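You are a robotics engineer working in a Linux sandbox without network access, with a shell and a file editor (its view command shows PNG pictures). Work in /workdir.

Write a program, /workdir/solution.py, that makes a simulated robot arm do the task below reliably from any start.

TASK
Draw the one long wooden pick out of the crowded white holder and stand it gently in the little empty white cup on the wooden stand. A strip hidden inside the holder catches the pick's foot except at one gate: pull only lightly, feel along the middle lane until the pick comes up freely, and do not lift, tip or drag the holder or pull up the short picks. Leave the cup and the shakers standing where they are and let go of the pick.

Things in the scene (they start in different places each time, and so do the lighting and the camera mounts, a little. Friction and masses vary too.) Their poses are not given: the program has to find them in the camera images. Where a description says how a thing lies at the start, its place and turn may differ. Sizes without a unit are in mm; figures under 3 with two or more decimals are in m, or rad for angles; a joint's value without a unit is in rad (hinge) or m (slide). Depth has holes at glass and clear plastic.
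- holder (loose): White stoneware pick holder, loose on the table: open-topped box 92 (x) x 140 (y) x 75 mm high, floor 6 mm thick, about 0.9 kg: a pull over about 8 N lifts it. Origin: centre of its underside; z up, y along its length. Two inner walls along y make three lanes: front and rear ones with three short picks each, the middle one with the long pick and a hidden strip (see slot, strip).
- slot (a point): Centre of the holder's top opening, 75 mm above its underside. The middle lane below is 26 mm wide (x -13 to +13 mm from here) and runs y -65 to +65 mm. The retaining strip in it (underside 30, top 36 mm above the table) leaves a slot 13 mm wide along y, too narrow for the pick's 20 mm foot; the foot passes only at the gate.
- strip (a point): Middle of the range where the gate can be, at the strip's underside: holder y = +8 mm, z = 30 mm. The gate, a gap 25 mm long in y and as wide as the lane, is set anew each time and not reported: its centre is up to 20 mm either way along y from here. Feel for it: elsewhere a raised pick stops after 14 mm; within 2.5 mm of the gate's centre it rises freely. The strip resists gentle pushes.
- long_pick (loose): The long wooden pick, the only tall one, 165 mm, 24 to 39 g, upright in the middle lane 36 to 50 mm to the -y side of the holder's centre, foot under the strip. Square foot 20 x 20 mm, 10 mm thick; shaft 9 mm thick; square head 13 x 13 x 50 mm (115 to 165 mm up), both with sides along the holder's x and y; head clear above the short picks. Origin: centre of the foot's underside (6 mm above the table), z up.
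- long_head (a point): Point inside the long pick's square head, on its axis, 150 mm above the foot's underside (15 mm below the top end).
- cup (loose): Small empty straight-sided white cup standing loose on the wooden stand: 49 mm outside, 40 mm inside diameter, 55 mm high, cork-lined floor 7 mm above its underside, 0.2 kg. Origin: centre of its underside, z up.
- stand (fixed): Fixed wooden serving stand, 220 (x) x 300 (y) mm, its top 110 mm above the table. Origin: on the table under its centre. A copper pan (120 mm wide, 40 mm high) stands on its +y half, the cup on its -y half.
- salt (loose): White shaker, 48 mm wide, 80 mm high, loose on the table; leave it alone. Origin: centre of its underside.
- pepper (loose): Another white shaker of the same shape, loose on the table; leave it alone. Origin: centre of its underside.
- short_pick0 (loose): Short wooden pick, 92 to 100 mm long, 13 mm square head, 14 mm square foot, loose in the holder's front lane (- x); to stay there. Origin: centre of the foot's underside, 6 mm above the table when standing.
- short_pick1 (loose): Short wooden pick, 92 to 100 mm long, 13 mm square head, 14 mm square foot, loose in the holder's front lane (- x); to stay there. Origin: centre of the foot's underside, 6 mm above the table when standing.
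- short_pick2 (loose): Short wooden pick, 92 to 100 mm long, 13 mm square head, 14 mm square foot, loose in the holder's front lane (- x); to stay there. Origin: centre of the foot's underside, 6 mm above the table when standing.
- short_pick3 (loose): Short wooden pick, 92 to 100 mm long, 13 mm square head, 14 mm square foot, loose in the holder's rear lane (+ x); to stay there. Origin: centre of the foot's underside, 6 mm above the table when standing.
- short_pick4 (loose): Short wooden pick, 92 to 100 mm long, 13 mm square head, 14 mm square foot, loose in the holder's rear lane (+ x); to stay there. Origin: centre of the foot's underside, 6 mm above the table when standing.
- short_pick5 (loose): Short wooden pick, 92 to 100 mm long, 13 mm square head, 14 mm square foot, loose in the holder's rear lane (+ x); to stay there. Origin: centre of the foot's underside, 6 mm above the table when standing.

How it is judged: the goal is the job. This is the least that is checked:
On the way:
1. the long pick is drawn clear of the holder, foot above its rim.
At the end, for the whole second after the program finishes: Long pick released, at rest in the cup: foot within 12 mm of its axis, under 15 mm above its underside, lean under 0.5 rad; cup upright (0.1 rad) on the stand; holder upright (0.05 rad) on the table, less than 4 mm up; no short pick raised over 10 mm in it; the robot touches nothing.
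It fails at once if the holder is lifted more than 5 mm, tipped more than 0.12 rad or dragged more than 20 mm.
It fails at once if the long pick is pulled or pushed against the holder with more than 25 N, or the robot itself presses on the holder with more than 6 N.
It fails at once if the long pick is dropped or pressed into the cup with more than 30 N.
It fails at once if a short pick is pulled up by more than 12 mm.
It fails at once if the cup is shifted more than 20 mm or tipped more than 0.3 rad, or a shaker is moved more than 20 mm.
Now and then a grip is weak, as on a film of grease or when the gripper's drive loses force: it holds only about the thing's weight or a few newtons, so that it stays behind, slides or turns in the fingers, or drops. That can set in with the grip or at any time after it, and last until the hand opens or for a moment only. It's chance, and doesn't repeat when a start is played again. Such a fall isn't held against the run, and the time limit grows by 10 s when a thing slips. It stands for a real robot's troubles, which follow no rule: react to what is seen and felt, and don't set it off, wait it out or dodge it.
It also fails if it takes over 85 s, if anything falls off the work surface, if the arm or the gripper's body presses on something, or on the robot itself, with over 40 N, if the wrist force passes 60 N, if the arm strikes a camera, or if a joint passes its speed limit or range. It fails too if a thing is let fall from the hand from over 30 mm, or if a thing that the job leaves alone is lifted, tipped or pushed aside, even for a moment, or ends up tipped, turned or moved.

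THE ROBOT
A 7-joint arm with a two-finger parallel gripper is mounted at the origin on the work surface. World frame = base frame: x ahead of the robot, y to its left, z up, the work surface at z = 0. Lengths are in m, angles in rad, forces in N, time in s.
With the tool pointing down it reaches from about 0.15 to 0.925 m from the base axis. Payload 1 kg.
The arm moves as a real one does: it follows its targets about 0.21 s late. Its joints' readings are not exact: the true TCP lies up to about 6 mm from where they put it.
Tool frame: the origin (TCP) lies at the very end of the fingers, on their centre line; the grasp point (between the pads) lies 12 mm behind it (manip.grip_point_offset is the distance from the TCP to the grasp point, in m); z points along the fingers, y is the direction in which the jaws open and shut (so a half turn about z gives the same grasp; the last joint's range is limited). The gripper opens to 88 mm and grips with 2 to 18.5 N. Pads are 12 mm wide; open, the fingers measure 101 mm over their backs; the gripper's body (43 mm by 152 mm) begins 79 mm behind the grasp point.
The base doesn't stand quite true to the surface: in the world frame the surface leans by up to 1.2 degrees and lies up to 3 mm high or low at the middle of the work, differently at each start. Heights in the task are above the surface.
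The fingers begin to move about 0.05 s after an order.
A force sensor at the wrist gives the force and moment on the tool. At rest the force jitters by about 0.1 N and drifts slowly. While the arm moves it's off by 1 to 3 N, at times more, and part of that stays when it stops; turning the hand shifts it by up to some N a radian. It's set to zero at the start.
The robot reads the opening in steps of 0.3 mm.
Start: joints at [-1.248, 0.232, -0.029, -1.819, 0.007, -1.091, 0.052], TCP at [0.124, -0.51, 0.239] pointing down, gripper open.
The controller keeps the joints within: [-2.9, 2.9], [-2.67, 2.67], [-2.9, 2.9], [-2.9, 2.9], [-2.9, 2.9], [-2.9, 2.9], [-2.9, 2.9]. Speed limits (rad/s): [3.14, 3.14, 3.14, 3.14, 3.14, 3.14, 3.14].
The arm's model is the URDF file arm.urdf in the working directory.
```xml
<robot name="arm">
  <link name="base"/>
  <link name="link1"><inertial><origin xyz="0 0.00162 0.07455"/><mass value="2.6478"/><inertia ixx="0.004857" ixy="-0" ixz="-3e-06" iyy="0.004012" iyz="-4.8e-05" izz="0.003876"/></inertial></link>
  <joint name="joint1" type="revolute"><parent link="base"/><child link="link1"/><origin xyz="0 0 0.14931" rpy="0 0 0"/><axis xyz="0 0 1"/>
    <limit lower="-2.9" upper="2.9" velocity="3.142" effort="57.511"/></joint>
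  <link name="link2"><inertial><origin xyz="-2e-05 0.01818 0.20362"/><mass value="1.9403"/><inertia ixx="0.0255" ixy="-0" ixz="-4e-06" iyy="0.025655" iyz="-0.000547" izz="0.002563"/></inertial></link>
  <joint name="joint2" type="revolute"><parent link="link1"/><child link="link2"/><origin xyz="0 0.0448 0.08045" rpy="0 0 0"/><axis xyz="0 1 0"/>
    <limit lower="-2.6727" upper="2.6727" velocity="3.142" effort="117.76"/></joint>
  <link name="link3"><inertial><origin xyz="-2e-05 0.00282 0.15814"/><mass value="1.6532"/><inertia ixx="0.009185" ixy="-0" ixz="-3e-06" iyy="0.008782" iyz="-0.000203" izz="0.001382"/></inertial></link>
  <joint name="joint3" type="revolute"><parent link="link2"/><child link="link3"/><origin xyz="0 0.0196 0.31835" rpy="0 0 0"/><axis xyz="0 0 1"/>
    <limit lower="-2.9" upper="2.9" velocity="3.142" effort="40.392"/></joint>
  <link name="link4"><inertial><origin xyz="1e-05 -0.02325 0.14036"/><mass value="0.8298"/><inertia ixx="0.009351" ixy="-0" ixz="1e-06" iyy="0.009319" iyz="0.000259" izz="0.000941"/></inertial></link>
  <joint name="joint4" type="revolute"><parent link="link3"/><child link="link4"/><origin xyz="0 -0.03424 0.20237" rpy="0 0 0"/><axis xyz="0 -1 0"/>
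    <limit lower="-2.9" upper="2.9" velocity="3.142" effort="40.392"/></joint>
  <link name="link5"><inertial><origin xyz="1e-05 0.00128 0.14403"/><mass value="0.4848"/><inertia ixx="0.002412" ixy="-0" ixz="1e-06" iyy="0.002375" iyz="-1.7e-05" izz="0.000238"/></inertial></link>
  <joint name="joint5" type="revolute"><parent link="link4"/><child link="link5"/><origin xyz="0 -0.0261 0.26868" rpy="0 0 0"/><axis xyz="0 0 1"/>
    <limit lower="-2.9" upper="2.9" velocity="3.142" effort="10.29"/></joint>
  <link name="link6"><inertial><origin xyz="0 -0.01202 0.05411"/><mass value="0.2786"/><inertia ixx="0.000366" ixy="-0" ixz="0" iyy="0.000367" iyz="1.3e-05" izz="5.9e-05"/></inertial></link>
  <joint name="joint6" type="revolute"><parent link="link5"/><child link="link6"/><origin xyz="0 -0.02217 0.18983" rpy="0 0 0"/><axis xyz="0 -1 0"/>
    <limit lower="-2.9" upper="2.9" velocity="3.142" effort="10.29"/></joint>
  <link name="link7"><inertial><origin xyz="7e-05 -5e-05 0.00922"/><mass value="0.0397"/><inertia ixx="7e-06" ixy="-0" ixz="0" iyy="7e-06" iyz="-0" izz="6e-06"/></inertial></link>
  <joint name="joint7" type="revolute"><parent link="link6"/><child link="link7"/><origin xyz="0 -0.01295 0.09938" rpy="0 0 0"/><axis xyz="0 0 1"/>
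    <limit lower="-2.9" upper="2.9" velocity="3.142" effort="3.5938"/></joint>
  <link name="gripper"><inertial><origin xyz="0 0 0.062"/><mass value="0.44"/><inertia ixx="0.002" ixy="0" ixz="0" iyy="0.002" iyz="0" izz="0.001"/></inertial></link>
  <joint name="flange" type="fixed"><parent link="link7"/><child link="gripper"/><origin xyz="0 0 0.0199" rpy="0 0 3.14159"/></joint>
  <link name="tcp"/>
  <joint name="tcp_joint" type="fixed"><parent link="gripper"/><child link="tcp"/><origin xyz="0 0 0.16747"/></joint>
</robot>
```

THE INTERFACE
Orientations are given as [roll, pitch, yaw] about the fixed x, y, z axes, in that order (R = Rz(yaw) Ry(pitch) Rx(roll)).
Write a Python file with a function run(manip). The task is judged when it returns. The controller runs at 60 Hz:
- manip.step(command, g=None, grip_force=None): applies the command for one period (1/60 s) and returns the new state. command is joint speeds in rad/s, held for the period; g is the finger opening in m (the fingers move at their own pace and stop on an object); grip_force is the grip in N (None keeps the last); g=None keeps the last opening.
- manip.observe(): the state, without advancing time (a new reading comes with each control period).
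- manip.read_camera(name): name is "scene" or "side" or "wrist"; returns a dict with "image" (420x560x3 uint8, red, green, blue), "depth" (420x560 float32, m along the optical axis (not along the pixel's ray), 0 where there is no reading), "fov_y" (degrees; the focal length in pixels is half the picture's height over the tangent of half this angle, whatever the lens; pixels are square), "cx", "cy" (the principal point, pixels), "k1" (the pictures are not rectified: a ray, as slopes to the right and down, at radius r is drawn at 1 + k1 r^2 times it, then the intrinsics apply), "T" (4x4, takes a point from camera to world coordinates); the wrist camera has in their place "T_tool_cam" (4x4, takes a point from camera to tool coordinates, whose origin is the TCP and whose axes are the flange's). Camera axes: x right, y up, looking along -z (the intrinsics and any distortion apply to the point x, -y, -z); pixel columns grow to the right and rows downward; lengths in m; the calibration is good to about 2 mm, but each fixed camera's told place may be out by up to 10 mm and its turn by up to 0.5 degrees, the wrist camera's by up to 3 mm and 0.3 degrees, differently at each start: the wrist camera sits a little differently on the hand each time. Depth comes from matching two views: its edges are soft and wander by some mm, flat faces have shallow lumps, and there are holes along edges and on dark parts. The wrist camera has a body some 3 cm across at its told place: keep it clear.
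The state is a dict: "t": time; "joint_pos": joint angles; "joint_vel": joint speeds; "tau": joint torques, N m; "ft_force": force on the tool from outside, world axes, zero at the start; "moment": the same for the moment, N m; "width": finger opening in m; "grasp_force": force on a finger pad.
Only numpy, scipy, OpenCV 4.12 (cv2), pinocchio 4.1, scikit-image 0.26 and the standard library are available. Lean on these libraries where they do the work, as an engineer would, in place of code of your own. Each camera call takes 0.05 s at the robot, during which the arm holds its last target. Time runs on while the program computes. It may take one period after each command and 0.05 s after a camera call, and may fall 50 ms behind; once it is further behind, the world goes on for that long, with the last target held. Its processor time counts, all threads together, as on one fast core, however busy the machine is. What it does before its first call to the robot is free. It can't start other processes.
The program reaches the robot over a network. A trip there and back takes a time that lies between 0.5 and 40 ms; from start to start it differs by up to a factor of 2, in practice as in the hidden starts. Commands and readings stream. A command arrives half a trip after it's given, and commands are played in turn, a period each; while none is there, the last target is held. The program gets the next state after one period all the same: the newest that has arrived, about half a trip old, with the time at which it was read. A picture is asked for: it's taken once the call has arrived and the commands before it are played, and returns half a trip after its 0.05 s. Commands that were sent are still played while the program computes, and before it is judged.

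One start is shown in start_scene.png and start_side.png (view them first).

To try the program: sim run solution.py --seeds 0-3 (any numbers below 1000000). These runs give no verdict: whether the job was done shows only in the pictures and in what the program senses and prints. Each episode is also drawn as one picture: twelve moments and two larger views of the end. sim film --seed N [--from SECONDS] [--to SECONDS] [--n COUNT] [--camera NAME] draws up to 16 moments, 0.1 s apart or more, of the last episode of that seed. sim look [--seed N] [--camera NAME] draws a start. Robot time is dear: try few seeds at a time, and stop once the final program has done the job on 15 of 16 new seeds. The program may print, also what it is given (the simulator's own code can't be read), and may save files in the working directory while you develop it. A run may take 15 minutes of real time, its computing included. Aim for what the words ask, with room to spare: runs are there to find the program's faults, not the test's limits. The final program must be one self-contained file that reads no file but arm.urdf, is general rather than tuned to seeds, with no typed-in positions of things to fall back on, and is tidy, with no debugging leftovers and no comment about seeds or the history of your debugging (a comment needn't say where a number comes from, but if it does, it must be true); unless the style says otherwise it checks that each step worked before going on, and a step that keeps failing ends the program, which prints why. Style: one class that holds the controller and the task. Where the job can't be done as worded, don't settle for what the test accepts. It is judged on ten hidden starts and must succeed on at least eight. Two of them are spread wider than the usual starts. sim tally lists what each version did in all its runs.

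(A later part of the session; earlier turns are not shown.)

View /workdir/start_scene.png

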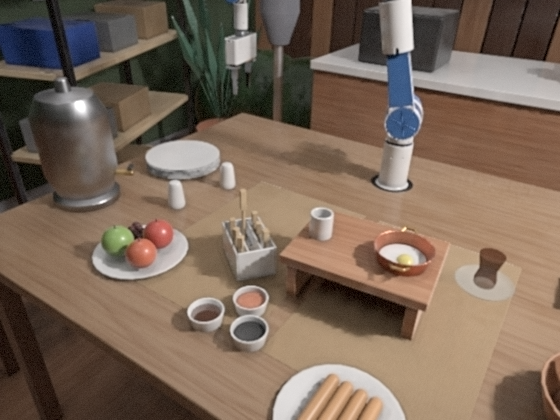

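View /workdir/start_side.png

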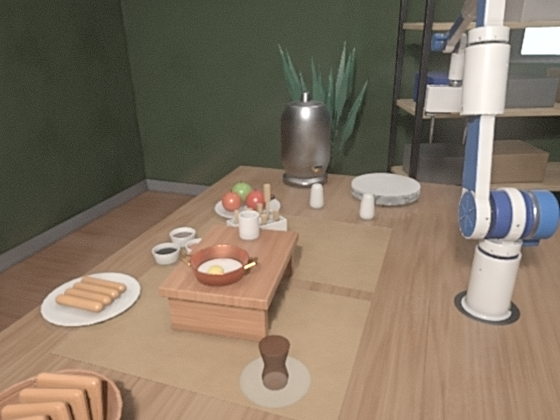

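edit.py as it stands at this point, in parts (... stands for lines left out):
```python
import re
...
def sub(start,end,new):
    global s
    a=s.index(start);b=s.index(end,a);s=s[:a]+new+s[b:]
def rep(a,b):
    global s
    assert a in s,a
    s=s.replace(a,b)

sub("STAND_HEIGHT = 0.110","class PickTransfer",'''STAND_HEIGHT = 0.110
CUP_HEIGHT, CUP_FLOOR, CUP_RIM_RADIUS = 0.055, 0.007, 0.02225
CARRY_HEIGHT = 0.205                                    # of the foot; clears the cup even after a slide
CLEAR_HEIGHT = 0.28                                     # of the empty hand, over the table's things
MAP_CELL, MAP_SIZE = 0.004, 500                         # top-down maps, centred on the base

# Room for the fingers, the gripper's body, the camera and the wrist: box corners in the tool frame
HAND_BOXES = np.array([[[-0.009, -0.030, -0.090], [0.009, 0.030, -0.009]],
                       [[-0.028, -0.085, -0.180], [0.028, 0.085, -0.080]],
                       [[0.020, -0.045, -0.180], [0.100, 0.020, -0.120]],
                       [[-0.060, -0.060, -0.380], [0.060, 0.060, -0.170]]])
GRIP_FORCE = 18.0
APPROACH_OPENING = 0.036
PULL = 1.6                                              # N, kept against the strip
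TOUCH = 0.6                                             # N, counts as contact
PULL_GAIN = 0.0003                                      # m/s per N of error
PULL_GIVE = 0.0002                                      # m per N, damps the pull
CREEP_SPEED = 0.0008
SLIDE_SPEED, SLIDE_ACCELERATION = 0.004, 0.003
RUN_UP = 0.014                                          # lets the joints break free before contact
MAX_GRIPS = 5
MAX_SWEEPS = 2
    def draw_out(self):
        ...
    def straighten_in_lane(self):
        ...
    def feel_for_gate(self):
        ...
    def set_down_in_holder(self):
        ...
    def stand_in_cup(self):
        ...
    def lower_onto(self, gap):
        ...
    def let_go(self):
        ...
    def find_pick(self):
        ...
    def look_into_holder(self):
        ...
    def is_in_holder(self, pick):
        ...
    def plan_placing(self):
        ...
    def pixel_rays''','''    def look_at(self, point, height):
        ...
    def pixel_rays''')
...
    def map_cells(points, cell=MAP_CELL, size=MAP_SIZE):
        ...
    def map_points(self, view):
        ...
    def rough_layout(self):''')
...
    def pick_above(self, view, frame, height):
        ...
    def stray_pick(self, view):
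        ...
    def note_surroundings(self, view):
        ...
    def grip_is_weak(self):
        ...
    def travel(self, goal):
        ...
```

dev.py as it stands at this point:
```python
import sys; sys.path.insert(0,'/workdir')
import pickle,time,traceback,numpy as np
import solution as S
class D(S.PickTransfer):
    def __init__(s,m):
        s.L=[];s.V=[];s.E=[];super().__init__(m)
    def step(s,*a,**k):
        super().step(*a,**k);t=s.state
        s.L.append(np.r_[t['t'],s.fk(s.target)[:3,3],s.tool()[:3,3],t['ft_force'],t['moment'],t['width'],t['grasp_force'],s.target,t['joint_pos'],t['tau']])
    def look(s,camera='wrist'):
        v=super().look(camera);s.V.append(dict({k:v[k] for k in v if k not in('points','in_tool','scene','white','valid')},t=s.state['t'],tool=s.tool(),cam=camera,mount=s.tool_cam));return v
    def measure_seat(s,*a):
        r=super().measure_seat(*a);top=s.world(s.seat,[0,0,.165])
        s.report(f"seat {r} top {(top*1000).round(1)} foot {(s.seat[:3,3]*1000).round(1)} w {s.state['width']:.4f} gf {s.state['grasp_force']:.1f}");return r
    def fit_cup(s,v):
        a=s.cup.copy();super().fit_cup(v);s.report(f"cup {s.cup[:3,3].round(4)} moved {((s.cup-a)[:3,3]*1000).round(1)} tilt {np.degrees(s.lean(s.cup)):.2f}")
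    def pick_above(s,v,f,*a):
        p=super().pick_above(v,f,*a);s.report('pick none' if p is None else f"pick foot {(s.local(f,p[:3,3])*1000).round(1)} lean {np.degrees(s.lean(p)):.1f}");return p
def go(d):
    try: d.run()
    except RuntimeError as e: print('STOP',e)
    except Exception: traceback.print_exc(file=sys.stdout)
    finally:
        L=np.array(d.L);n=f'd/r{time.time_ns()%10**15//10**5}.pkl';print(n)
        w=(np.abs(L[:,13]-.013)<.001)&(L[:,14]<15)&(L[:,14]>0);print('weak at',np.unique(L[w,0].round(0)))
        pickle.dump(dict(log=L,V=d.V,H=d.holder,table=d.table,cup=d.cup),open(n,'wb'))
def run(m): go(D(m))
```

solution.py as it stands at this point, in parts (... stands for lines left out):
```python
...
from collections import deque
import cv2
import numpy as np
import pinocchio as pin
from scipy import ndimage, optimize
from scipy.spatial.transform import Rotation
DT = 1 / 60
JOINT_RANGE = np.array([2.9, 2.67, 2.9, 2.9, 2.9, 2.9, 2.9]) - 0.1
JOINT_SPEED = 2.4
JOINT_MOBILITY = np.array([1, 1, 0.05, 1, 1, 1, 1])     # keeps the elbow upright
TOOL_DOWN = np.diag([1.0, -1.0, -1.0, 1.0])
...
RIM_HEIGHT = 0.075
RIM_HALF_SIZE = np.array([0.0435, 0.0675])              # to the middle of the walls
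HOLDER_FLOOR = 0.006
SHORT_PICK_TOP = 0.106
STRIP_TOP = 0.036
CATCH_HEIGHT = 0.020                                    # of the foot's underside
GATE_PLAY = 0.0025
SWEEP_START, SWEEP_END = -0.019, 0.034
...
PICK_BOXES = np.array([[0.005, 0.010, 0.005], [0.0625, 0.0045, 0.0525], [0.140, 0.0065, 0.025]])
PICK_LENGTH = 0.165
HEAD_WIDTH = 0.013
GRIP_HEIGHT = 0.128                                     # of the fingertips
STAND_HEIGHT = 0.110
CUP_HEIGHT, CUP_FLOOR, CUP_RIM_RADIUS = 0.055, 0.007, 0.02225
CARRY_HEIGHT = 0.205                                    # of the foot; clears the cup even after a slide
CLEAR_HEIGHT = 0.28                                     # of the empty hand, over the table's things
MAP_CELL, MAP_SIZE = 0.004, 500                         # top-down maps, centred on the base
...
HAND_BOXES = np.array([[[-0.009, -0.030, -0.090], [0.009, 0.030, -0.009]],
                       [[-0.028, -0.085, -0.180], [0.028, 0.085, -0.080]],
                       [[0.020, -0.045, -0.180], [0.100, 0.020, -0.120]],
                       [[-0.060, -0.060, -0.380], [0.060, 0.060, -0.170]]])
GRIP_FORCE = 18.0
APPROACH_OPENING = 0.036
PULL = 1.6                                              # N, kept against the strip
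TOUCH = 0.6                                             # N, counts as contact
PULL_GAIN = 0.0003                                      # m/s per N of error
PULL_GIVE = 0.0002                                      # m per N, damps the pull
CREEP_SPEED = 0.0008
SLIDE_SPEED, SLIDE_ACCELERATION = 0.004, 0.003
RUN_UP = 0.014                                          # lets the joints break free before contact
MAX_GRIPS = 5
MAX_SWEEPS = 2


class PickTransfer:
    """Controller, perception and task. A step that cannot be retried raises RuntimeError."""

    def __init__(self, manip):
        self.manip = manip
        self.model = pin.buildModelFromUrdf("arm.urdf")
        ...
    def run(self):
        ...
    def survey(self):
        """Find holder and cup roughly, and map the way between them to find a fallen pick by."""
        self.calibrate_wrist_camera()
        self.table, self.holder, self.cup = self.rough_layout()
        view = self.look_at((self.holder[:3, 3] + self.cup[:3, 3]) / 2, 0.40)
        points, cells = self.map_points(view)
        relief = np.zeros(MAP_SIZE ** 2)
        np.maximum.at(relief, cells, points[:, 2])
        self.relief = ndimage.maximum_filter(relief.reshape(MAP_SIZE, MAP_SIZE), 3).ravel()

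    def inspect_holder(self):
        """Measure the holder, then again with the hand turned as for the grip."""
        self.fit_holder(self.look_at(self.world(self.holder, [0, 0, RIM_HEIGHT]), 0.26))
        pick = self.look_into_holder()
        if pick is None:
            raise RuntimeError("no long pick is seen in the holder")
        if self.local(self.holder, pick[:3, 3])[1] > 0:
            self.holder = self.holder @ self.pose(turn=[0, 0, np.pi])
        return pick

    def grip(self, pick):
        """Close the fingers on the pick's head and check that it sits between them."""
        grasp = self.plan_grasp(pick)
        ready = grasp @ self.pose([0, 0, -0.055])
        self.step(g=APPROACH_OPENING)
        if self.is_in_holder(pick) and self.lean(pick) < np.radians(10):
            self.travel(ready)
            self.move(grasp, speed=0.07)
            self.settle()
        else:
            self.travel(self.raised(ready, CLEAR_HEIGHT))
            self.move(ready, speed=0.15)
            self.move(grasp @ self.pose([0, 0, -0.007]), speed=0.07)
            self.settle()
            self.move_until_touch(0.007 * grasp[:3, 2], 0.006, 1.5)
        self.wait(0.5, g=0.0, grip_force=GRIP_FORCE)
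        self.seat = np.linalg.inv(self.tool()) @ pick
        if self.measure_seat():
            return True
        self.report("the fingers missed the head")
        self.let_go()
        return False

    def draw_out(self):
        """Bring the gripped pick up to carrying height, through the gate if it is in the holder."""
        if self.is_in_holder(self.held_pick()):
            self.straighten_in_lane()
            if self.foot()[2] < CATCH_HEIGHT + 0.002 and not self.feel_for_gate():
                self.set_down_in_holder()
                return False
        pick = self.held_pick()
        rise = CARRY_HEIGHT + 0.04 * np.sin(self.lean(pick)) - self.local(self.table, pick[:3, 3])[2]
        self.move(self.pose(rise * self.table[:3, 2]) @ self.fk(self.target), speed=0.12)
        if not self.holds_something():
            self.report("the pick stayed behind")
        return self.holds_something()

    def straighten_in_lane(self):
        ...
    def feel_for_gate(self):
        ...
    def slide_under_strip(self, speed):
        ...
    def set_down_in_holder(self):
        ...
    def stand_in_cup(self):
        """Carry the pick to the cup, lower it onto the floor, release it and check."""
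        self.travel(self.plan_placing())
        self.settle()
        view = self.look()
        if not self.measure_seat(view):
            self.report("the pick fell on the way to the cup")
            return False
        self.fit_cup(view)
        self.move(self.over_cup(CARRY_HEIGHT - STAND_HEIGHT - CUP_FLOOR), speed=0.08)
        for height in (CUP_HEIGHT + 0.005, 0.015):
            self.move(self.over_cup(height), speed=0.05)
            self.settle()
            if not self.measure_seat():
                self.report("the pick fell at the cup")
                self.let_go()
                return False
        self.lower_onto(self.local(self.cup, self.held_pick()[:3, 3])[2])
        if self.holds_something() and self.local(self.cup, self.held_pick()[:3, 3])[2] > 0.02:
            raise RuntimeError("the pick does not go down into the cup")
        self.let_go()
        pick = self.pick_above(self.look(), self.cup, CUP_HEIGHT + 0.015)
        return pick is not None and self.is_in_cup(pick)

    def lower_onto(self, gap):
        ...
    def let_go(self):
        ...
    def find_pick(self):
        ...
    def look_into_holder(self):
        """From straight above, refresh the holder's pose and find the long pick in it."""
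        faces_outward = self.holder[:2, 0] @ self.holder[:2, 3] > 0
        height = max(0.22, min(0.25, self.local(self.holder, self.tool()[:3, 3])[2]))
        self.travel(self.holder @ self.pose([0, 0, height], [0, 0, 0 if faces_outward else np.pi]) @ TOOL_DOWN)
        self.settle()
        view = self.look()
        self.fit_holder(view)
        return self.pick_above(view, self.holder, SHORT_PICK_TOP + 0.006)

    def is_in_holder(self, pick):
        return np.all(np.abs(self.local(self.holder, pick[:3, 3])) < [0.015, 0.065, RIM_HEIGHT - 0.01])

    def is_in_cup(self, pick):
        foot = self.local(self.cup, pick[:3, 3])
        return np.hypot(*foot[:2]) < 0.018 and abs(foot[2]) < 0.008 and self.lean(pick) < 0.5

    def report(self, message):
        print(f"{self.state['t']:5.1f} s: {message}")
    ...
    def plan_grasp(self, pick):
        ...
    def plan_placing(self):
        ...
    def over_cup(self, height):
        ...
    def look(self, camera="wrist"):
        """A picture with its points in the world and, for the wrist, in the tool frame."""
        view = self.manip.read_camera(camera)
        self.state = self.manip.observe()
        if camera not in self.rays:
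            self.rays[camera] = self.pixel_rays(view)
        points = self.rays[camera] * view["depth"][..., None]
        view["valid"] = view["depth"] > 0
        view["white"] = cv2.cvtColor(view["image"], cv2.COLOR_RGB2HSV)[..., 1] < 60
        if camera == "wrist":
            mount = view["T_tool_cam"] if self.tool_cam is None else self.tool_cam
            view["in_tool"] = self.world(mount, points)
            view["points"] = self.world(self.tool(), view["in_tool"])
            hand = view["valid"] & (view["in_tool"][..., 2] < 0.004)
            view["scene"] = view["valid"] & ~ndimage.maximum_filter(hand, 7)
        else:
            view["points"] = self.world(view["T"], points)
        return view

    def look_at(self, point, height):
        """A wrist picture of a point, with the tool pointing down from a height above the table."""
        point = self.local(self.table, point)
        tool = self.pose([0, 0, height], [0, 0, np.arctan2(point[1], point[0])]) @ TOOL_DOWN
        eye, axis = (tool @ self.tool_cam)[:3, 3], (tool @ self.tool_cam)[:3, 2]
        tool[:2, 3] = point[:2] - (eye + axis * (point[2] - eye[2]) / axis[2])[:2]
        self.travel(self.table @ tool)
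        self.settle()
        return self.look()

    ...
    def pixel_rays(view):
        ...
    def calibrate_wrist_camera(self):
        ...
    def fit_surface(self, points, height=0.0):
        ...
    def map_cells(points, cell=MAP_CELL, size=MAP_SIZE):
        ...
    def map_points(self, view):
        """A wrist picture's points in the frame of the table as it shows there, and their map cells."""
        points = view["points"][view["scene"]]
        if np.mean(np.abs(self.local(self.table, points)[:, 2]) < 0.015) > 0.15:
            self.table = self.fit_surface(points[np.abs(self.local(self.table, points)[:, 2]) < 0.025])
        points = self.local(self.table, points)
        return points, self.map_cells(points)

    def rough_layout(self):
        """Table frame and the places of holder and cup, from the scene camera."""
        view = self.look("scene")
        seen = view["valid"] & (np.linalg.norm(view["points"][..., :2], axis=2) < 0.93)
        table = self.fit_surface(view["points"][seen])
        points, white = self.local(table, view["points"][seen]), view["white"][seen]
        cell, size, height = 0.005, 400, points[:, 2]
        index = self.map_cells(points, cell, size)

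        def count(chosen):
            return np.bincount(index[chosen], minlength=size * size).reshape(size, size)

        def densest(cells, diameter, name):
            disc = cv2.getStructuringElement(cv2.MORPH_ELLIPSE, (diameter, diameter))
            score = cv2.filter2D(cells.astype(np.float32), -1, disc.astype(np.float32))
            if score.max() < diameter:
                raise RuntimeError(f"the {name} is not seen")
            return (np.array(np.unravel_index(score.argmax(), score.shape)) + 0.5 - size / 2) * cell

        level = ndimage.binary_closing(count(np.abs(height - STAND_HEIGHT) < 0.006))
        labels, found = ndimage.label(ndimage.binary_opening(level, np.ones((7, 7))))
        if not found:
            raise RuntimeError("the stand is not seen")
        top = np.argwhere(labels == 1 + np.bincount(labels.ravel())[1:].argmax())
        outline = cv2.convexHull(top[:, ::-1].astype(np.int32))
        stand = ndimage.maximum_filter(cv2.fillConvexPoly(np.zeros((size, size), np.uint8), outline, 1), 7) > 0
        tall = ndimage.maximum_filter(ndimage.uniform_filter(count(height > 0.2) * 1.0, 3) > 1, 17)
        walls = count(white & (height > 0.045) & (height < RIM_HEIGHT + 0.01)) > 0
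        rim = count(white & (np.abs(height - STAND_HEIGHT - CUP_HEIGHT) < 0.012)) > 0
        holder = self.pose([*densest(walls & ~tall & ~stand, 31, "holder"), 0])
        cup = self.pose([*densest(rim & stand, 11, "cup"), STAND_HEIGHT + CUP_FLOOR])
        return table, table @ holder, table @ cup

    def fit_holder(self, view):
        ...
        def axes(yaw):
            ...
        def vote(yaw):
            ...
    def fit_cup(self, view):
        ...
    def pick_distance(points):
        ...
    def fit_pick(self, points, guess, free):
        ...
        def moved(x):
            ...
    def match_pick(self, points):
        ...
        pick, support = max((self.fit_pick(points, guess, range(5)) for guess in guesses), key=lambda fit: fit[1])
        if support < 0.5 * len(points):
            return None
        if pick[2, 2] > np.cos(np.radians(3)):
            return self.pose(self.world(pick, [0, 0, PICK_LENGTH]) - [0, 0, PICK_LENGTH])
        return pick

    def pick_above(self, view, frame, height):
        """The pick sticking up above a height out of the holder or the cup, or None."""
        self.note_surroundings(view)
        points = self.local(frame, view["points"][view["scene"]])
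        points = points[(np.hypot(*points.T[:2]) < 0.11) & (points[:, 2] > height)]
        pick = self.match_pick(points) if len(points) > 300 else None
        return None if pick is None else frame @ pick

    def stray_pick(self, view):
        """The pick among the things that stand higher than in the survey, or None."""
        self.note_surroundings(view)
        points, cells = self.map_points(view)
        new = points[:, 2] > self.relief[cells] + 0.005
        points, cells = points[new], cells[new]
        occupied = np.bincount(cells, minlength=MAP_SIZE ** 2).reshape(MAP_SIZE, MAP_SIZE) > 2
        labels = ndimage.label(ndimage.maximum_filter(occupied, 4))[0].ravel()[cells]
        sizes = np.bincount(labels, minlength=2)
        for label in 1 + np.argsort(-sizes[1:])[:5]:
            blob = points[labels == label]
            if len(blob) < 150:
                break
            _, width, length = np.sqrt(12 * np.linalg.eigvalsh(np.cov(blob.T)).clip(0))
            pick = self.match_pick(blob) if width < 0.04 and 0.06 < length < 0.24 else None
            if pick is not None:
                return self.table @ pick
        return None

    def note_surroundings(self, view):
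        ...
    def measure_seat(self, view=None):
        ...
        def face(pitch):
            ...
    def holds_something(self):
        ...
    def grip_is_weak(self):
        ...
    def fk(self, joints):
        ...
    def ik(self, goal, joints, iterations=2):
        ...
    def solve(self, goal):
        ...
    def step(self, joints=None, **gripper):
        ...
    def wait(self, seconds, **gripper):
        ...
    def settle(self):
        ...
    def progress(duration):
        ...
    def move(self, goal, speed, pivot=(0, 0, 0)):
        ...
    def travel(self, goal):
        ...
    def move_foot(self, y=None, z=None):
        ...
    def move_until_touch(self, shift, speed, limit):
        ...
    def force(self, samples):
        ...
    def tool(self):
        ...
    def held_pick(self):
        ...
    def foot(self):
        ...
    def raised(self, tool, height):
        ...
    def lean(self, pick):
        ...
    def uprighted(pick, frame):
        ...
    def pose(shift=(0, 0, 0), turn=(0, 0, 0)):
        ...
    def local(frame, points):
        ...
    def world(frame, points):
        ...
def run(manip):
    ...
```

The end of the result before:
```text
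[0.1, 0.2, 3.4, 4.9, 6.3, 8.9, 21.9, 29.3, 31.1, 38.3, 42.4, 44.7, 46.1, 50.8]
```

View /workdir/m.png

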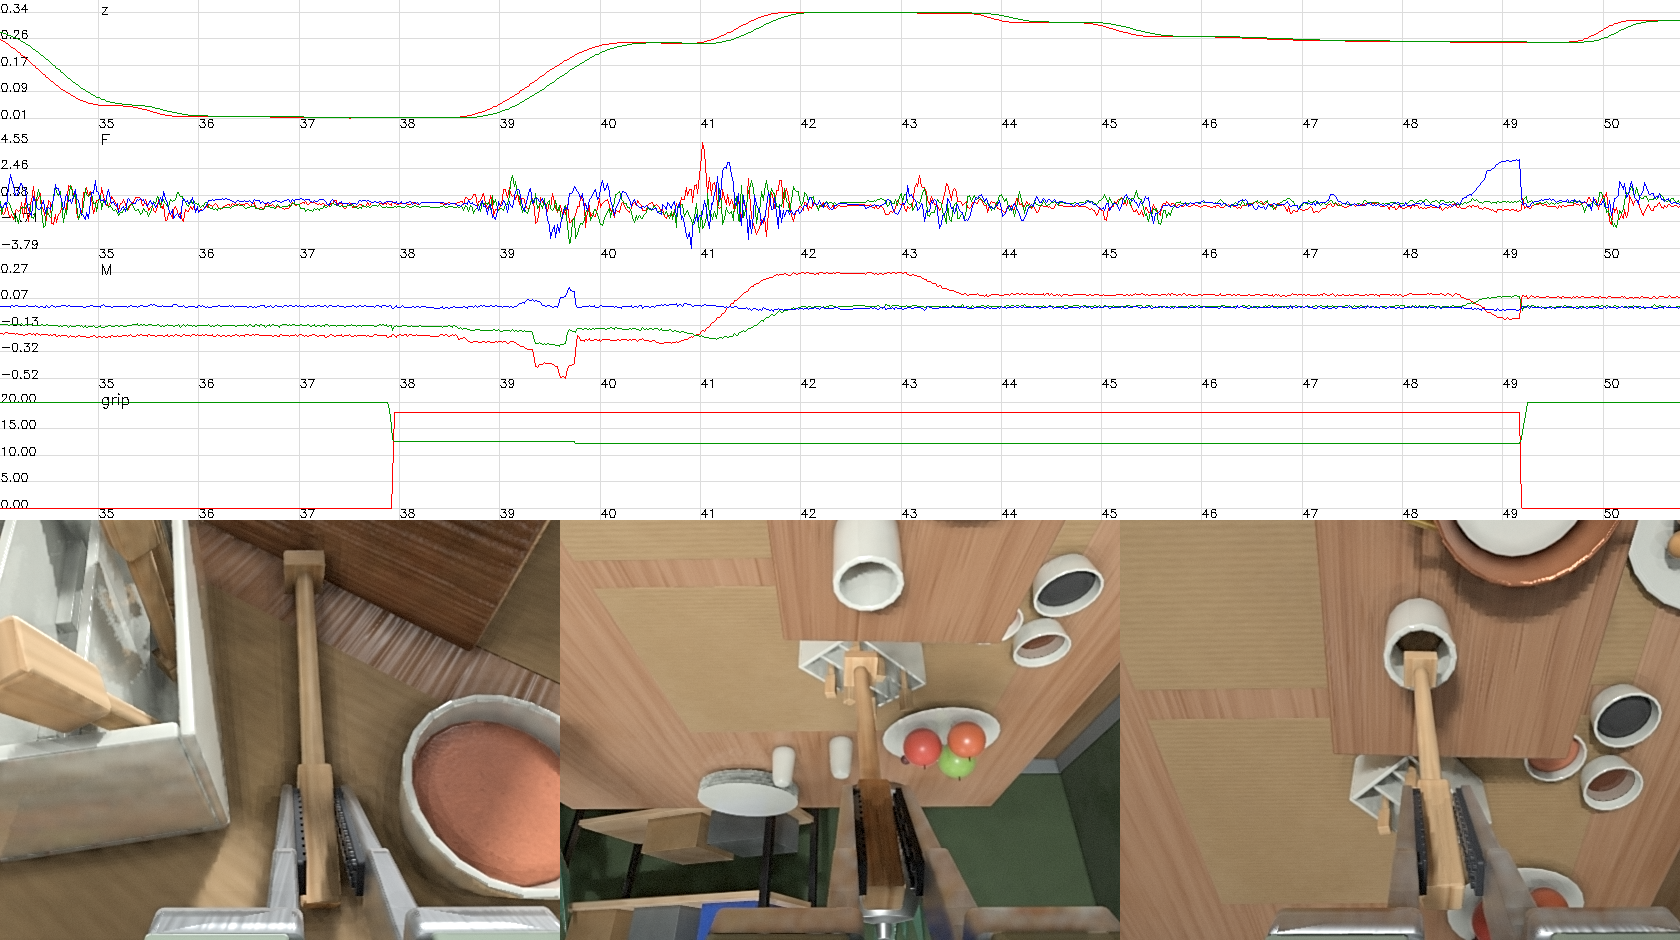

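```bash
cd /workdir; sim run dev.py --seeds 8-15 | grep -v drawn
```

```text
seed 8: ran (41.48 s, 0.69 s of it while the program computed)
  peaks (forces smoothed over 0.04 s; joint_speed as a share of its limit): {'wrist_N': 2.35, 'joint_speed': 0.54}
  printed:
      6.5 s: pick foot [ -1.6 -43.9   5.2] lean 0.0
      9.1 s: seat True top [ -0.2   0.  -36.6] foot [ -0.5   0.  128.4] w 0.0129 gf 18.0
     27.8 s: seat True top [ -0.3   0.  -36.6] foot [ -0.7   0.  128.4] w 0.0129 gf 18.0
     27.8 s: gate felt at y = 23.6 mm
     32.8 s: seat True top [ -0.1   0.  -36.5] foot [ -0.9   0.  128.4] w 0.0129 gf 18.0
     32.8 s: cup [0.5942 0.0063 0.1127] moved [-8.4  7.9 -1.4] tilt 0.05
     34.2 s: seat True top [ -0.2   0.  -36.4] foot [ -1.    0.  128.6] w 0.0129 gf 18.0
     35.6 s: seat True top [ -0.3   0.  -36.5] foot [ -0.5   0.  128.5] w 0.0129 gf 18.0
     38.4 s: touch (0.003, 0.8)
     40.1 s: pick foot [ 0.9 -1.1  0.3] lean 0.1
     40.1 s: the pick stands in the cup
    d/r2182431532.pkl
    weak at []
seed 9: ran (39.92 s, 0.38 s of it while the program computed)
  peaks (forces smoothed over 0.04 s; joint_speed as a share of its limit): {'wrist_N': 2.37, 'joint_speed': 0.5}
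  printed:
      6.4 s: pick foot [ -0.4 -37.8   5.3] lean 0.0
      9.0 s: seat True top [ -1.1   0.  -36.6] foot [ -1.5   0.  128.4] w 0.0129 gf 18.0
     25.9 s: seat True top [ -1.1   0.  -36.6] foot [ -1.7   0.  128.4] w 0.0129 gf 18.0
     25.9 s: gate felt at y = 16.5 mm
     31.2 s: seat True top [ -1.1   0.  -36.4] foot [ -1.5   0.  128.6] w 0.0129 gf 18.0
     31.2 s: cup [0.6679 0.156  0.1085] moved [ 4.2  3.4 -2.1] tilt 0.19
     32.7 s: seat True top [ -1.1   0.  -36.5] foot [ -1.9   0.  128.5] w 0.0129 gf 18.0
     34.1 s: seat True top [ -1.    0.  -36.5] foot [ -1.7   0.  128.5] w 0.0129 gf 18.0
     36.9 s: touch (0.003, 0.8)
     38.6 s: pick foot [1.  1.4 0.5] lean 0.2
     38.6 s: the pick stands in the cup
    d/r2182382657.pkl
    weak at []
seed 10: ran (38.26 s, 0.67 s of it while the program computed)
  peaks (forces smoothed over 0.04 s; joint_speed as a share of its limit): {'wrist_N': 2.7, 'joint_speed': 0.28}
  printed:
      6.2 s: pick foot [ -1.6 -40.    4.9] lean 0.0
      8.9 s: seat True top [ -1.6   0.  -36.3] foot [ -1.8   0.  128.7] w 0.0129 gf 18.0
     23.7 s: seat True top [ -1.5   0.  -36.4] foot [ -1.6   0.  128.6] w 0.0129 gf 18.0
     23.7 s: gate felt at y = 8.0 mm
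     29.2 s: seat True top [ -1.6   0.  -36.2] foot [ -1.6   0.  128.8] w 0.0129 gf 18.0
     29.2 s: cup [0.596  0.172  0.1146] moved [-2.4  0.9 -3.6] tilt 0.14
     30.7 s: seat True top [ -1.5   0.  -36.3] foot [ -1.9   0.  128.7] w 0.0129 gf 18.0
     32.1 s: seat True top [ -1.6   0.  -36.3] foot [ -1.6   0.  128.7] w 0.0129 gf 18.0
     35.2 s: touch (0.003, 0.8)
     36.9 s: pick foot [ 1.3  0.8 -0.2] lean 0.1
     36.9 s: the pick stands in the cup
    d/r2182359522.pkl
    weak at []
seed 11: ran (49.27 s, 0.68 s of it while the program computed)
  peaks (forces smoothed over 0.04 s; joint_speed as a share of its limit): {'wrist_N': 3.41, 'joint_speed': 0.55}
  printed:
      6.2 s: pick foot [  2.1 -49.5   5.3] lean 0.0
      8.9 s: seat True top [  0.3   0.  -36.2] foot [-1.000e-01  0.000e+00  1.288e+02] w 0.0129 gf 18.0
     15.4 s: seat True top [  0.5   0.  -30.8] foot [ -0.8   0.  134.2] w 0.0129 gf 18.0
     15.4 s: the pick slipped in the fingers
     15.5 s: seat True top [  0.5   0.  -30.7] foot [ -0.8   0.  134.3] w 0.0129 gf 18.0
     18.3 s: touch (0.003, 0.8)
     21.1 s: pick foot [  2.9 -16.1   5.3] lean 0.0
     23.6 s: seat True top [  0.4   0.  -36.1] foot [  0.    0.  128.9] w 0.0129 gf 18.0
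     34.9 s: seat True top [  0.5   0.  -36.2] foot [-1.000e-01  0.000e+00  1.288e+02] w 0.0129 gf 18.0
     34.9 s: gate felt at y = -6.9 mm
     40.3 s: seat True top [  0.5   0.  -36.2] foot [1.000e-01 0.000e+00 1.288e+02] w 0.0129 gf 18.0
     40.3 s: cup [0.4837 0.0724 0.1097] moved [-3.2  9.  -5.1] tilt 0.38
     41.8 s: seat True top [  0.4   0.  -36.2] foot [  0.    0.  128.8] w 0.0129 gf 18.0
     43.2 s: seat True top [  0.6   0.  -36.3] foot [  0.3   0.  128.7] w 0.0129 gf 18.0
     46.2 s: touch (0.003, 0.8)
     47.9 s: pick foot [ 0.7 -0.9 -0.1] lean 0.4
     47.9 s: the pick stands in the cup
    d/r2182579476.pkl
    weak at [13.]
seed 12: ran (36.41 s, 0.62 s of it while the program computed)
  peaks (forces smoothed over 0.04 s; joint_speed as a share of its limit): {'wrist_N': 2.69, 'joint_speed': 0.45}
  printed:
      6.1 s: pick foot [ -1.8 -40.2   4.6] lean 0.0
      8.7 s: seat True top [ -1.1   0.  -36.8] foot [ -1.    0.  128.2] w 0.0129 gf 18.0
     21.8 s: seat True top [ -1.1   0.  -36.6] foot [ -1.2   0.  128.4] w 0.0129 gf 18.0
     21.8 s: gate felt at y = 1.4 mm
     27.2 s: seat True top [ -1.1   0.  -36.7] foot [ -1.2   0.  128.3] w 0.0129 gf 18.0
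     27.2 s: cup [0.5308 0.2491 0.1149] moved [0.7 5.  9.1] tilt 0.19
     28.7 s: seat True top [ -1.    0.  -36.7] foot [ -1.1   0.  128.3] w 0.0129 gf 18.0
     30.1 s: seat True top [ -1.1   0.  -36.6] foot [ -1.3   0.  128.4] w 0.0129 gf 18.0
     33.2 s: touch (0.003, 0.8)
     34.9 s: pick foot [-0.1  1.1 -0.3] lean 0.2
     34.9 s: the pick stands in the cup
    d/r2182917626.pkl
    weak at []
seed 13: ran (33.11 s, 0.54 s of it while the program computed)
  peaks (forces smoothed over 0.04 s; joint_speed as a share of its limit): {'wrist_N': 3.03, 'joint_speed': 0.45}
  printed:
      5.7 s: pick foot [ -0.3 -41.4   5. ] lean 0.0
      8.3 s: seat True top [ -0.8   0.  -36.2] foot [ -1.    0.  128.8] w 0.0129 gf 18.0
     19.0 s: seat True top [ -0.8   0.  -36.1] foot [ -1.2   0.  128.9] w 0.0129 gf 18.0
     19.0 s: gate felt at y = -8.6 mm
     24.1 s: seat True top [ -0.8   0.  -36.2] foot [ -1.2   0.  128.8] w 0.0129 gf 18.0
     24.1 s: cup [0.5413 0.0823 0.1159] moved [ 8.   5.3 -0.5] tilt 0.14
     25.6 s: seat True top [ -0.7   0.  -36.1] foot [ -1.2   0.  128.9] w 0.0129 gf 18.0
     27.1 s: seat True top [ -1.    0.  -36.2] foot [ -0.7   0.  128.8] w 0.0129 gf 18.0
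     30.1 s: touch (0.003, 0.8)
     31.8 s: pick foot [ 1.9  0.3 -0.1] lean 0.1
     31.8 s: the pick stands in the cup
    d/r2182942523.pkl
    weak at []
seed 14: ran (39.46 s, 0.42 s of it while the program computed)
  peaks (forces smoothed over 0.04 s; joint_speed as a share of its limit): {'wrist_N': 2.77, 'joint_speed': 0.54}
  printed:
      6.7 s: pick foot [ -0.7 -39.1   5.4] lean 0.0
      9.3 s: seat True top [ -1.   0. -37.] foot [ -1.3   0.  128. ] w 0.0129 gf 18.0
     25.3 s: seat True top [ -0.9   0.  -37. ] foot [ -1.3   0.  128. ] w 0.0129 gf 18.0
     25.3 s: gate felt at y = 13.2 mm
     30.8 s: seat True top [ -1.   0. -37.] foot [ -1.5   0.  128. ] w 0.0129 gf 18.0
     30.8 s: cup [0.5919 0.1947 0.112 ] moved [ 0.9  2.2 -1.3] tilt 0.30
     32.3 s: seat True top [ -1.   0. -37.] foot [ -1.3   0.  128. ] w 0.0129 gf 18.0
     33.7 s: seat True top [ -0.8   0.  -36.9] foot [ -1.7   0.  128.1] w 0.0129 gf 18.0
     36.4 s: touch (0.003, 0.8)
     38.1 s: pick foot [-0.3  0.7  0.6] lean 0.3
     38.1 s: the pick stands in the cup
    d/r2183069717.pkl
    weak at []
seed 15: ran (38.7 s, 0.66 s of it while the program computed)
  peaks (forces smoothed over 0.04 s; joint_speed as a share of its limit): {'wrist_N': 2.26, 'joint_speed': 0.56}
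  printed:
      6.7 s: pick foot [-0.4 40.4  4.9] lean 0.0
      9.3 s: seat True top [  0.7   0.  -36. ] foot [1.00e-01 0.00e+00 1.29e+02] w 0.0129 gf 18.0
     24.7 s: seat True top [  0.7   0.  -36.1] foot [  0.3   0.  128.9] w 0.0129 gf 18.0
     24.7 s: gate felt at y = 10.4 mm
     29.7 s: seat True top [  0.7   0.  -36.1] foot [  0.2   0.  128.9] w 0.0129 gf 18.0
     29.7 s: cup [0.4716 0.1004 0.1166] moved [4.8 0.5 7.2] tilt 0.17
     31.2 s: seat True top [  0.6   0.  -36.1] foot [  0.3   0.  128.9] w 0.0129 gf 18.0
     32.6 s: seat True top [  0.7   0.  -36.2] foot [ -0.2   0.  128.8] w 0.0129 gf 18.0
     35.6 s: touch (0.003, 0.8)
     37.3 s: pick foot [ 0.6  0.1 -0.1] lean 0.2
     37.3 s: the pick stands in the cup
    d/r2183150410.pkl
    weak at []
8 run
```

```bash
cd /workdir; cat > marg.py <<'E'
import pickle,glob,numpy as np,cv2,solution as S
P=S.PickTransfer
for f in sorted(glob.glob('d/r*')):
    o=pickle.load(open(f,'rb'));v=[v for v in o['V'] if v['cam']=='scene'][0]
    p=P.world(v['T'],P.pixel_rays(v)*v['depth'][...,None]);ok=v['depth']>0
    sat=cv2.cvtColor(v['image'],cv2.COLOR_RGB2HSV)[...,1]
    h=P.local(o['H'],p);k=ok&(np.abs(h[...,:2])<[.055,.08]).all(2)&(h[...,2]>.045)&(h[...,2]<.08)
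    c=P.local(o['cup'],p);j=ok&(np.hypot(c[...,0],c[...,1])<.035)&(c[...,2]>.03)
    t=P.local(o['table'],p);pan=ok&(np.hypot(c[...,0],c[...,1])>.05)&(np.hypot(c[...,0],c[...,1])<.3)&(np.abs(c[...,2]-.048)<.012)&(np.abs(h[...,:2])>.08).any(2)&(np.hypot(p[...,0],p[...,1])>.3)
    w=o['V'][3];q=P.local(o['H'],P.world(w['tool']@w['mount'],P.pixel_rays(w)*w['depth'][...,None]));r=(np.abs(q[...,:2])<[.05,.075]).all(2)&(np.abs(q[...,2]-.075)<.003)
    ws=cv2.cvtColor(w['image'],cv2.COLOR_RGB2HSV)[...,1]
    print(o['H'][:2,3].round(2),o['cup'][:2,3].round(2),'holder',k.sum(),np.percentile(sat[k],[25,50,75]),'cup',j.sum(),np.percentile(sat[j],[50,90]),'pan',pan.sum(),(sat[pan]<60).sum(),(sat[pan]<80).sum(),'wrist',np.percentile(ws[r],[50,80]),'mount y %.1f'%(w['mount'][1,3]*1000))
E
python marg.py
```

```bash
cd /workdir; cat > edit2.py <<'E'
exec(open('edit.py').read().split('sub("STAND_HEIGHT')[0])
rep("MAX_SWEEPS = 2\n","MAX_SWEEPS = 2\nMAX_LOOKS = 3\n")
rep("self.table, self.holder, self.cup = self.rough_layout()","self.table, self.holder, self.cup = self.retry(self.rough_layout, self.look(\"scene\"))")
rep('''    def rough_layout(self):
        """Table frame and the places of holder and cup, from the scene camera."""
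        view = self.look("scene")
''','''    def rough_layout(self, view):
        """Table frame and the places of holder and cup, from a fixed camera's picture."""
''')
rep("self.fit_holder(self.look_at(self.world(self.holder, [0, 0, RIM_HEIGHT]), 0.26))","self.retry(self.fit_holder, self.look_at(self.world(self.holder, [0, 0, RIM_HEIGHT]), 0.26))")
rep("        self.fit_cup(view)\n","        self.retry(self.fit_cup, view)\n")
rep('''        view = self.look()
        self.fit_holder(view)
        return self.pick_above(view, self.holder, SHORT_PICK_TOP + 0.006)''','''        self.retry(self.fit_holder, self.look())
        return self.pick_above(self.holder, SHORT_PICK_TOP + 0.006)''')
rep("self.pick_above(self.look(), self.cup,","self.pick_above(self.cup,")
sub("    def pick_above(self","    def stray_pick",'''    def pick_above(self, frame, height):
        """The pick sticking up above a height out of the holder or the cup, or None."""
        for _ in range(MAX_LOOKS):
            view = self.look()
            self.note_surroundings(view)
            points = self.local(frame, view["points"][view["scene"]])
            points = points[(np.hypot(*points.T[:2]) < 0.11) & (points[:, 2] > height)]
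            pick = self.match_pick(points) if len(points) > 300 else None
            if pick is not None:
                return frame @ pick
        return None

''')
rep('''        view["valid"] = view''','''        view["camera"] = camera
        view["valid"] = view''')
rep('''    def look_at(self''','''    def retry(self, interpret, view):
        """Interpret a picture, taking new ones if that fails."""
        for _ in range(MAX_LOOKS - 1):
            try:
                return interpret(view)
            except RuntimeError as reason:
                self.report(f"{reason}, looking again")
                view = self.look(view["camera"])
        return interpret(view)

    def look_at(self''')
rep("min(0.25, self.local","min(0.26, self.local")
rep('''                return False
        pick = self.held_pick()
''','''                return False
        elif self.is_under_overhang(self.held_pick()):
            self.move(self.fk(self.target) @ self.pose([0, 0, -0.055]), speed=0.07)
        pick = self.held_pick()
''')
rep('''    def is_in_cup(self''','''    def is_under_overhang(self, pick):
        foot = self.local(self.table, pick[:3, 3:].T)
        return self.relief[self.map_cells(foot)[0]] > foot[0, 2] + 0.06

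    def is_in_cup(self''')
open('solution.py','w').write(s)
s=open('dev.py').read()
s=s.replace("def pick_above(s,v,f,*a)","def pick_above(s,f,*a)").replace("pick_above(v,f,*a)","pick_above(f,*a)")
open('dev.py','w').write(s)
E
python edit2.py
cat > drop2.py <<'E'
import sys; sys.path.insert(0,'/workdir')
from dev import *
class X(D):
    armed=False; left=1
    def feel_for_gate(s):
        r=super().feel_for_gate()
        if r and s.left: s.armed=True; s.left-=1; s.h=np.random.default_rng().uniform(.045,.12); s.report(f'drop at {s.h:.3f}')
        return r
    def step(s,*a,**k):
        if s.armed and s.foot()[2]>s.h: k['g']=.02; s.armed=False
        super().step(*a,**k)
def run(m): go(X(m))
E
sim run drop2.py --seeds 16-19 | grep -v drawn
```

```text
[ 0.51 -0.07] [0.52 0.23] holder 1349 [24. 26. 28.] cup 356 [16. 64.] pan 0 0 0 wrist [13. 26.] mount y -13.9
[ 0.51 -0.25] [0.63 0.24] holder 1348 [23. 26. 49.] cup 417 [26. 77.] pan 0 0 0 wrist [21. 33.] mount y -13.9
[ 0.51 -0.25] [0.63 0.24] holder 1348 [23. 26. 49.] cup 417 [26. 77.] pan 0 0 0 wrist [21. 33.] mount y -13.9
[ 0.59 -0.07] [0.6  0.14] holder 1779 [11. 27. 38.] cup 480 [12. 20.] pan 7 1 2 wrist [15. 31.] mount y -14.7
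[ 0.51 -0.07] [0.52 0.24] holder 1334 [24. 26. 28.] cup 489 [18. 69.] pan 263 3 6 wrist [13. 27.] mount y -13.9
[ 0.47 -0.18] [0.63 0.18] holder 1015 [35. 42. 62.] cup 441 [32. 74.] pan 0 0 0 wrist [21. 43.] mount y -14.8
[ 0.56 -0.05] [0.55 0.17] holder 1761 [19. 28. 47.] cup 396 [24. 69.] pan 0 0 0 wrist [17. 42.] mount y -12.8
[ 0.52 -0.18] [0.6  0.17] holder 1446 [22. 44. 56.] cup 488 [13. 41.] pan 0 0 0 wrist [14. 26.] mount y -11.8
[ 0.48 -0.1 ] [0.67 0.16] holder 1368 [10.   13.   28.25] cup 451 [ 8. 25.] pan 0 0 0 wrist [15.  29.2] mount y -15.1
[ 0.5  -0.18] [0.59 0.01] holder 1235 [13. 32. 49.] cup 310 [11.  37.1] pan 0 0 0 wrist [ 8.  36.8] mount y -12.9
[ 0.41 -0.26] [0.48 0.07] holder 1130 [15. 22. 46.] cup 328 [13. 46.] pan 0 0 0 wrist [11. 29.] mount y -14.7
[ 0.49 -0.05] [0.53 0.25] holder 1377 [10. 13. 30.] cup 179 [ 9. 13.] pan 0 0 0 wrist [ 6. 15.] mount y -13.7
[ 0.54 -0.23] [0.54 0.08] holder 924 [10. 14. 33.] cup 255 [ 7. 18.] pan 0 0 0 wrist [12. 40.] mount y -15.3
[ 0.51 -0.17] [0.59 0.19] holder 1307 [16. 18. 33.] cup 441 [16. 35.] pan 0 0 0 wrist [13. 27.] mount y -14.6
[ 0.5  -0.06] [0.47 0.1 ] holder 1102 [21. 31. 57.] cup 134 [17. 26.] pan 0 0 0 wrist [13. 23.] mount y -11.2
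```

```text
seed 16: ran (57.39 s, 0.57 s of it while the program computed)
  peaks (forces smoothed over 0.04 s; joint_speed as a share of its limit): {'wrist_N': 2.59, 'joint_speed': 0.56}
  printed:
      7.1 s: pick foot [-0.7 38.   5.7] lean 0.0
      9.6 s: seat True top [  0.2   0.  -36.6] foot [ -0.5   0.  128.4] w 0.0129 gf 18.0
     25.3 s: seat True top [  0.3   0.  -36.5] foot [ -0.3   0.  128.5] w 0.0129 gf 18.0
     25.3 s: gate felt at y = 12.6 mm
     27.4 s: drop at 0.055
     28.8 s: the pick stayed behind
     30.2 s: pick foot [ 1.5 10.6  5.5] lean 0.0
     32.8 s: seat True top [  0.7   0.  -36.7] foot [  0.6   0.  128.3] w 0.0129 gf 18.0
     42.9 s: seat True top [  0.6   0.  -36.8] foot [  0.2   0.  128.2] w 0.0129 gf 18.0
     42.9 s: gate felt at y = 12.7 mm
     48.7 s: seat True top [  0.6   0.  -36.6] foot [  0.6   0.  128.4] w 0.0129 gf 18.0
     48.7 s: cup [0.6199 0.2305 0.1141] moved [-2.9 -2.3  8.6] tilt 0.19
     50.2 s: seat True top [  0.7   0.  -36.8] foot [1.000e-01 0.000e+00 1.282e+02] w 0.0129 gf 18.0
     51.6 s: seat True top [  0.5   0.  -36.6] foot [  0.3   0.  128.4] w 0.0129 gf 18.0
     54.4 s: touch (0.003, 0.8)
     56.1 s: pick foot [0.5 0.6 0.4] lean 0.2
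     56.1 s: the pick stands in the cup
    d/r2184569446.pkl
    weak at []
seed 17: ran (6.78 s, 0.43 s of it while the program computed)
  peaks (forces smoothed over 0.04 s; joint_speed as a share of its limit): {'wrist_N': 0.41, 'joint_speed': 0.28}
  printed:
      5.3 s: the white thing in view is not the holder, looking again
      5.4 s: the white thing in view is not the holder, looking again
    STOP the white thing in view is not the holder
    d/r2183986429.pkl
    weak at []
seed 18: stopped at 85.00 s: out of time (85.0 s, 1.32 s of it while the program computed)
  peaks (forces smoothed over 0.04 s; joint_speed as a share of its limit): {'wrist_N': 6.03, 'joint_speed': 0.53}
  printed:
      6.4 s: pick foot [ -1.6 -41.7   5.4] lean 0.0
      9.0 s: seat True top [ -0.5   0.  -37. ] foot [ -0.7   0.  128. ] w 0.0129 gf 18.0
     28.2 s: seat True top [ -0.4   0.  -36.9] foot [ -0.8   0.  128.1] w 0.0129 gf 18.0
     28.2 s: gate felt at y = 26.2 mm
     30.3 s: drop at 0.109
     31.7 s: the pick stayed behind
     33.1 s: pick none
     35.0 s: stray none
     36.3 s: stray none
     38.0 s: stray foot [ 654.5 -113.1   13.5] axis [-0.53  0.7   0.47]
     40.0 s: stray foot [ 622.4 -149.   -60.1] axis [-0.03  0.16  0.99]
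     43.9 s: touch (0.006, 1.5)
     44.4 s: seat True top [  0.6   0.  -33.4] foot [ -4.1   0.  131.5] w 0.0144 gf 17.6
     48.9 s: seat True top [  0.2   0.  -33.6] foot [  5.5   0.  131.3] w 0.0132 gf 17.7
     48.9 s: cup [0.6219 0.1509 0.1197] moved [-3.  -0.7  5.4] tilt 0.04
     50.4 s: seat True top [  0.4   0.  -33.6] foot [  5.5   0.  131.3] w 0.0132 gf 17.7
     51.8 s: seat True top [  0.6   0.  -33.5] foot [  4.7   0.  131.4] w 0.0132 gf 17.7
     57.8 s: pick foot [ -0.2  -2.8 -66.6] lean 0.0
     59.3 s: stray foot [615.6 157.   50. ] axis [ 0.04 -0.06  1.  ]
     60.8 s: stray foot [623.3 147.8  49.4] axis [-0.01 -0.    1.  ]
     65.0 s: seat True top [  0.1   0.  -37. ] foot [ -1.9   0.  128. ] w 0.0162 gf 18.0
     67.7 s: seat True top [  0.2   0.  -37. ] foot [ -1.9   0.  128. ] w 0.0162 gf 18.0
     67.7 s: cup [0.6223 0.1507 0.1197] moved [ 0.4 -0.2 -0. ] tilt 0.03
     69.1 s: seat True top [  0.   0. -37.] foot [ -1.4   0.  128. ] w 0.0162 gf 18.0
     70.5 s: seat True top [  0.2   0.  -37. ] foot [ -1.8   0.  128. ] w 0.0162 gf 18.0
     76.5 s: pick foot [ -1.2   7.7 -66.5] lean 3.1
     78.0 s: stray foot [ 654.8 -117.8   12. ] axis [-0.52  0.7   0.48]
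     79.7 s: stray foot [ 607.7 -140.4  -92.1] axis [-0.01 -0.    1.  ]
    d/r2185310929.pkl
    weak at [85.]
seed 19: ran (53.9 s, 0.54 s of it while the program computed)
  peaks (forces smoothed over 0.04 s; joint_speed as a share of its limit): {'wrist_N': 2.41, 'joint_speed': 0.52}
  printed:
      6.5 s: pick foot [ -0.7 -39.6   4.8] lean 0.0
      9.1 s: seat True top [ -1.5   0.  -36.3] foot [ -1.6   0.  128.7] w 0.0129 gf 18.0
     21.9 s: seat True top [ -1.5   0.  -36.3] foot [ -2.1   0.  128.7] w 0.0129 gf 18.0
     21.9 s: gate felt at y = -0.2 mm
     23.9 s: drop at 0.058
     25.3 s: the pick stayed behind
     26.6 s: pick foot [-0.7 -1.8  5. ] lean 0.0
     29.2 s: seat True top [ -1.4   0.  -36.7] foot [ -1.2   0.  128.3] w 0.0129 gf 18.0
     39.5 s: seat True top [ -1.2   0.  -36.6] foot [ -1.6   0.  128.4] w 0.0129 gf 18.0
     39.5 s: gate felt at y = -0.0 mm
     44.9 s: seat True top [ -1.2   0.  -36.6] foot [ -1.4   0.  128.4] w 0.0129 gf 18.0
     44.9 s: cup [0.5703 0.2113 0.1179] moved [ 8.7  5.  -4.4] tilt 0.18
     46.4 s: seat True top [ -1.1   0.  -36.7] foot [ -1.6   0.  128.3] w 0.0129 gf 18.0
     47.8 s: seat True top [ -1.1   0.  -36.7] foot [ -1.8   0.  128.3] w 0.0129 gf 18.0
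     50.7 s: touch (0.003, 0.8)
     52.4 s: pick foot [ 0.9  1.6 -0.2] lean 0.2
     52.4 s: the pick stands in the cup
    d/r2184598987.pkl
    weak at []
4 run
```

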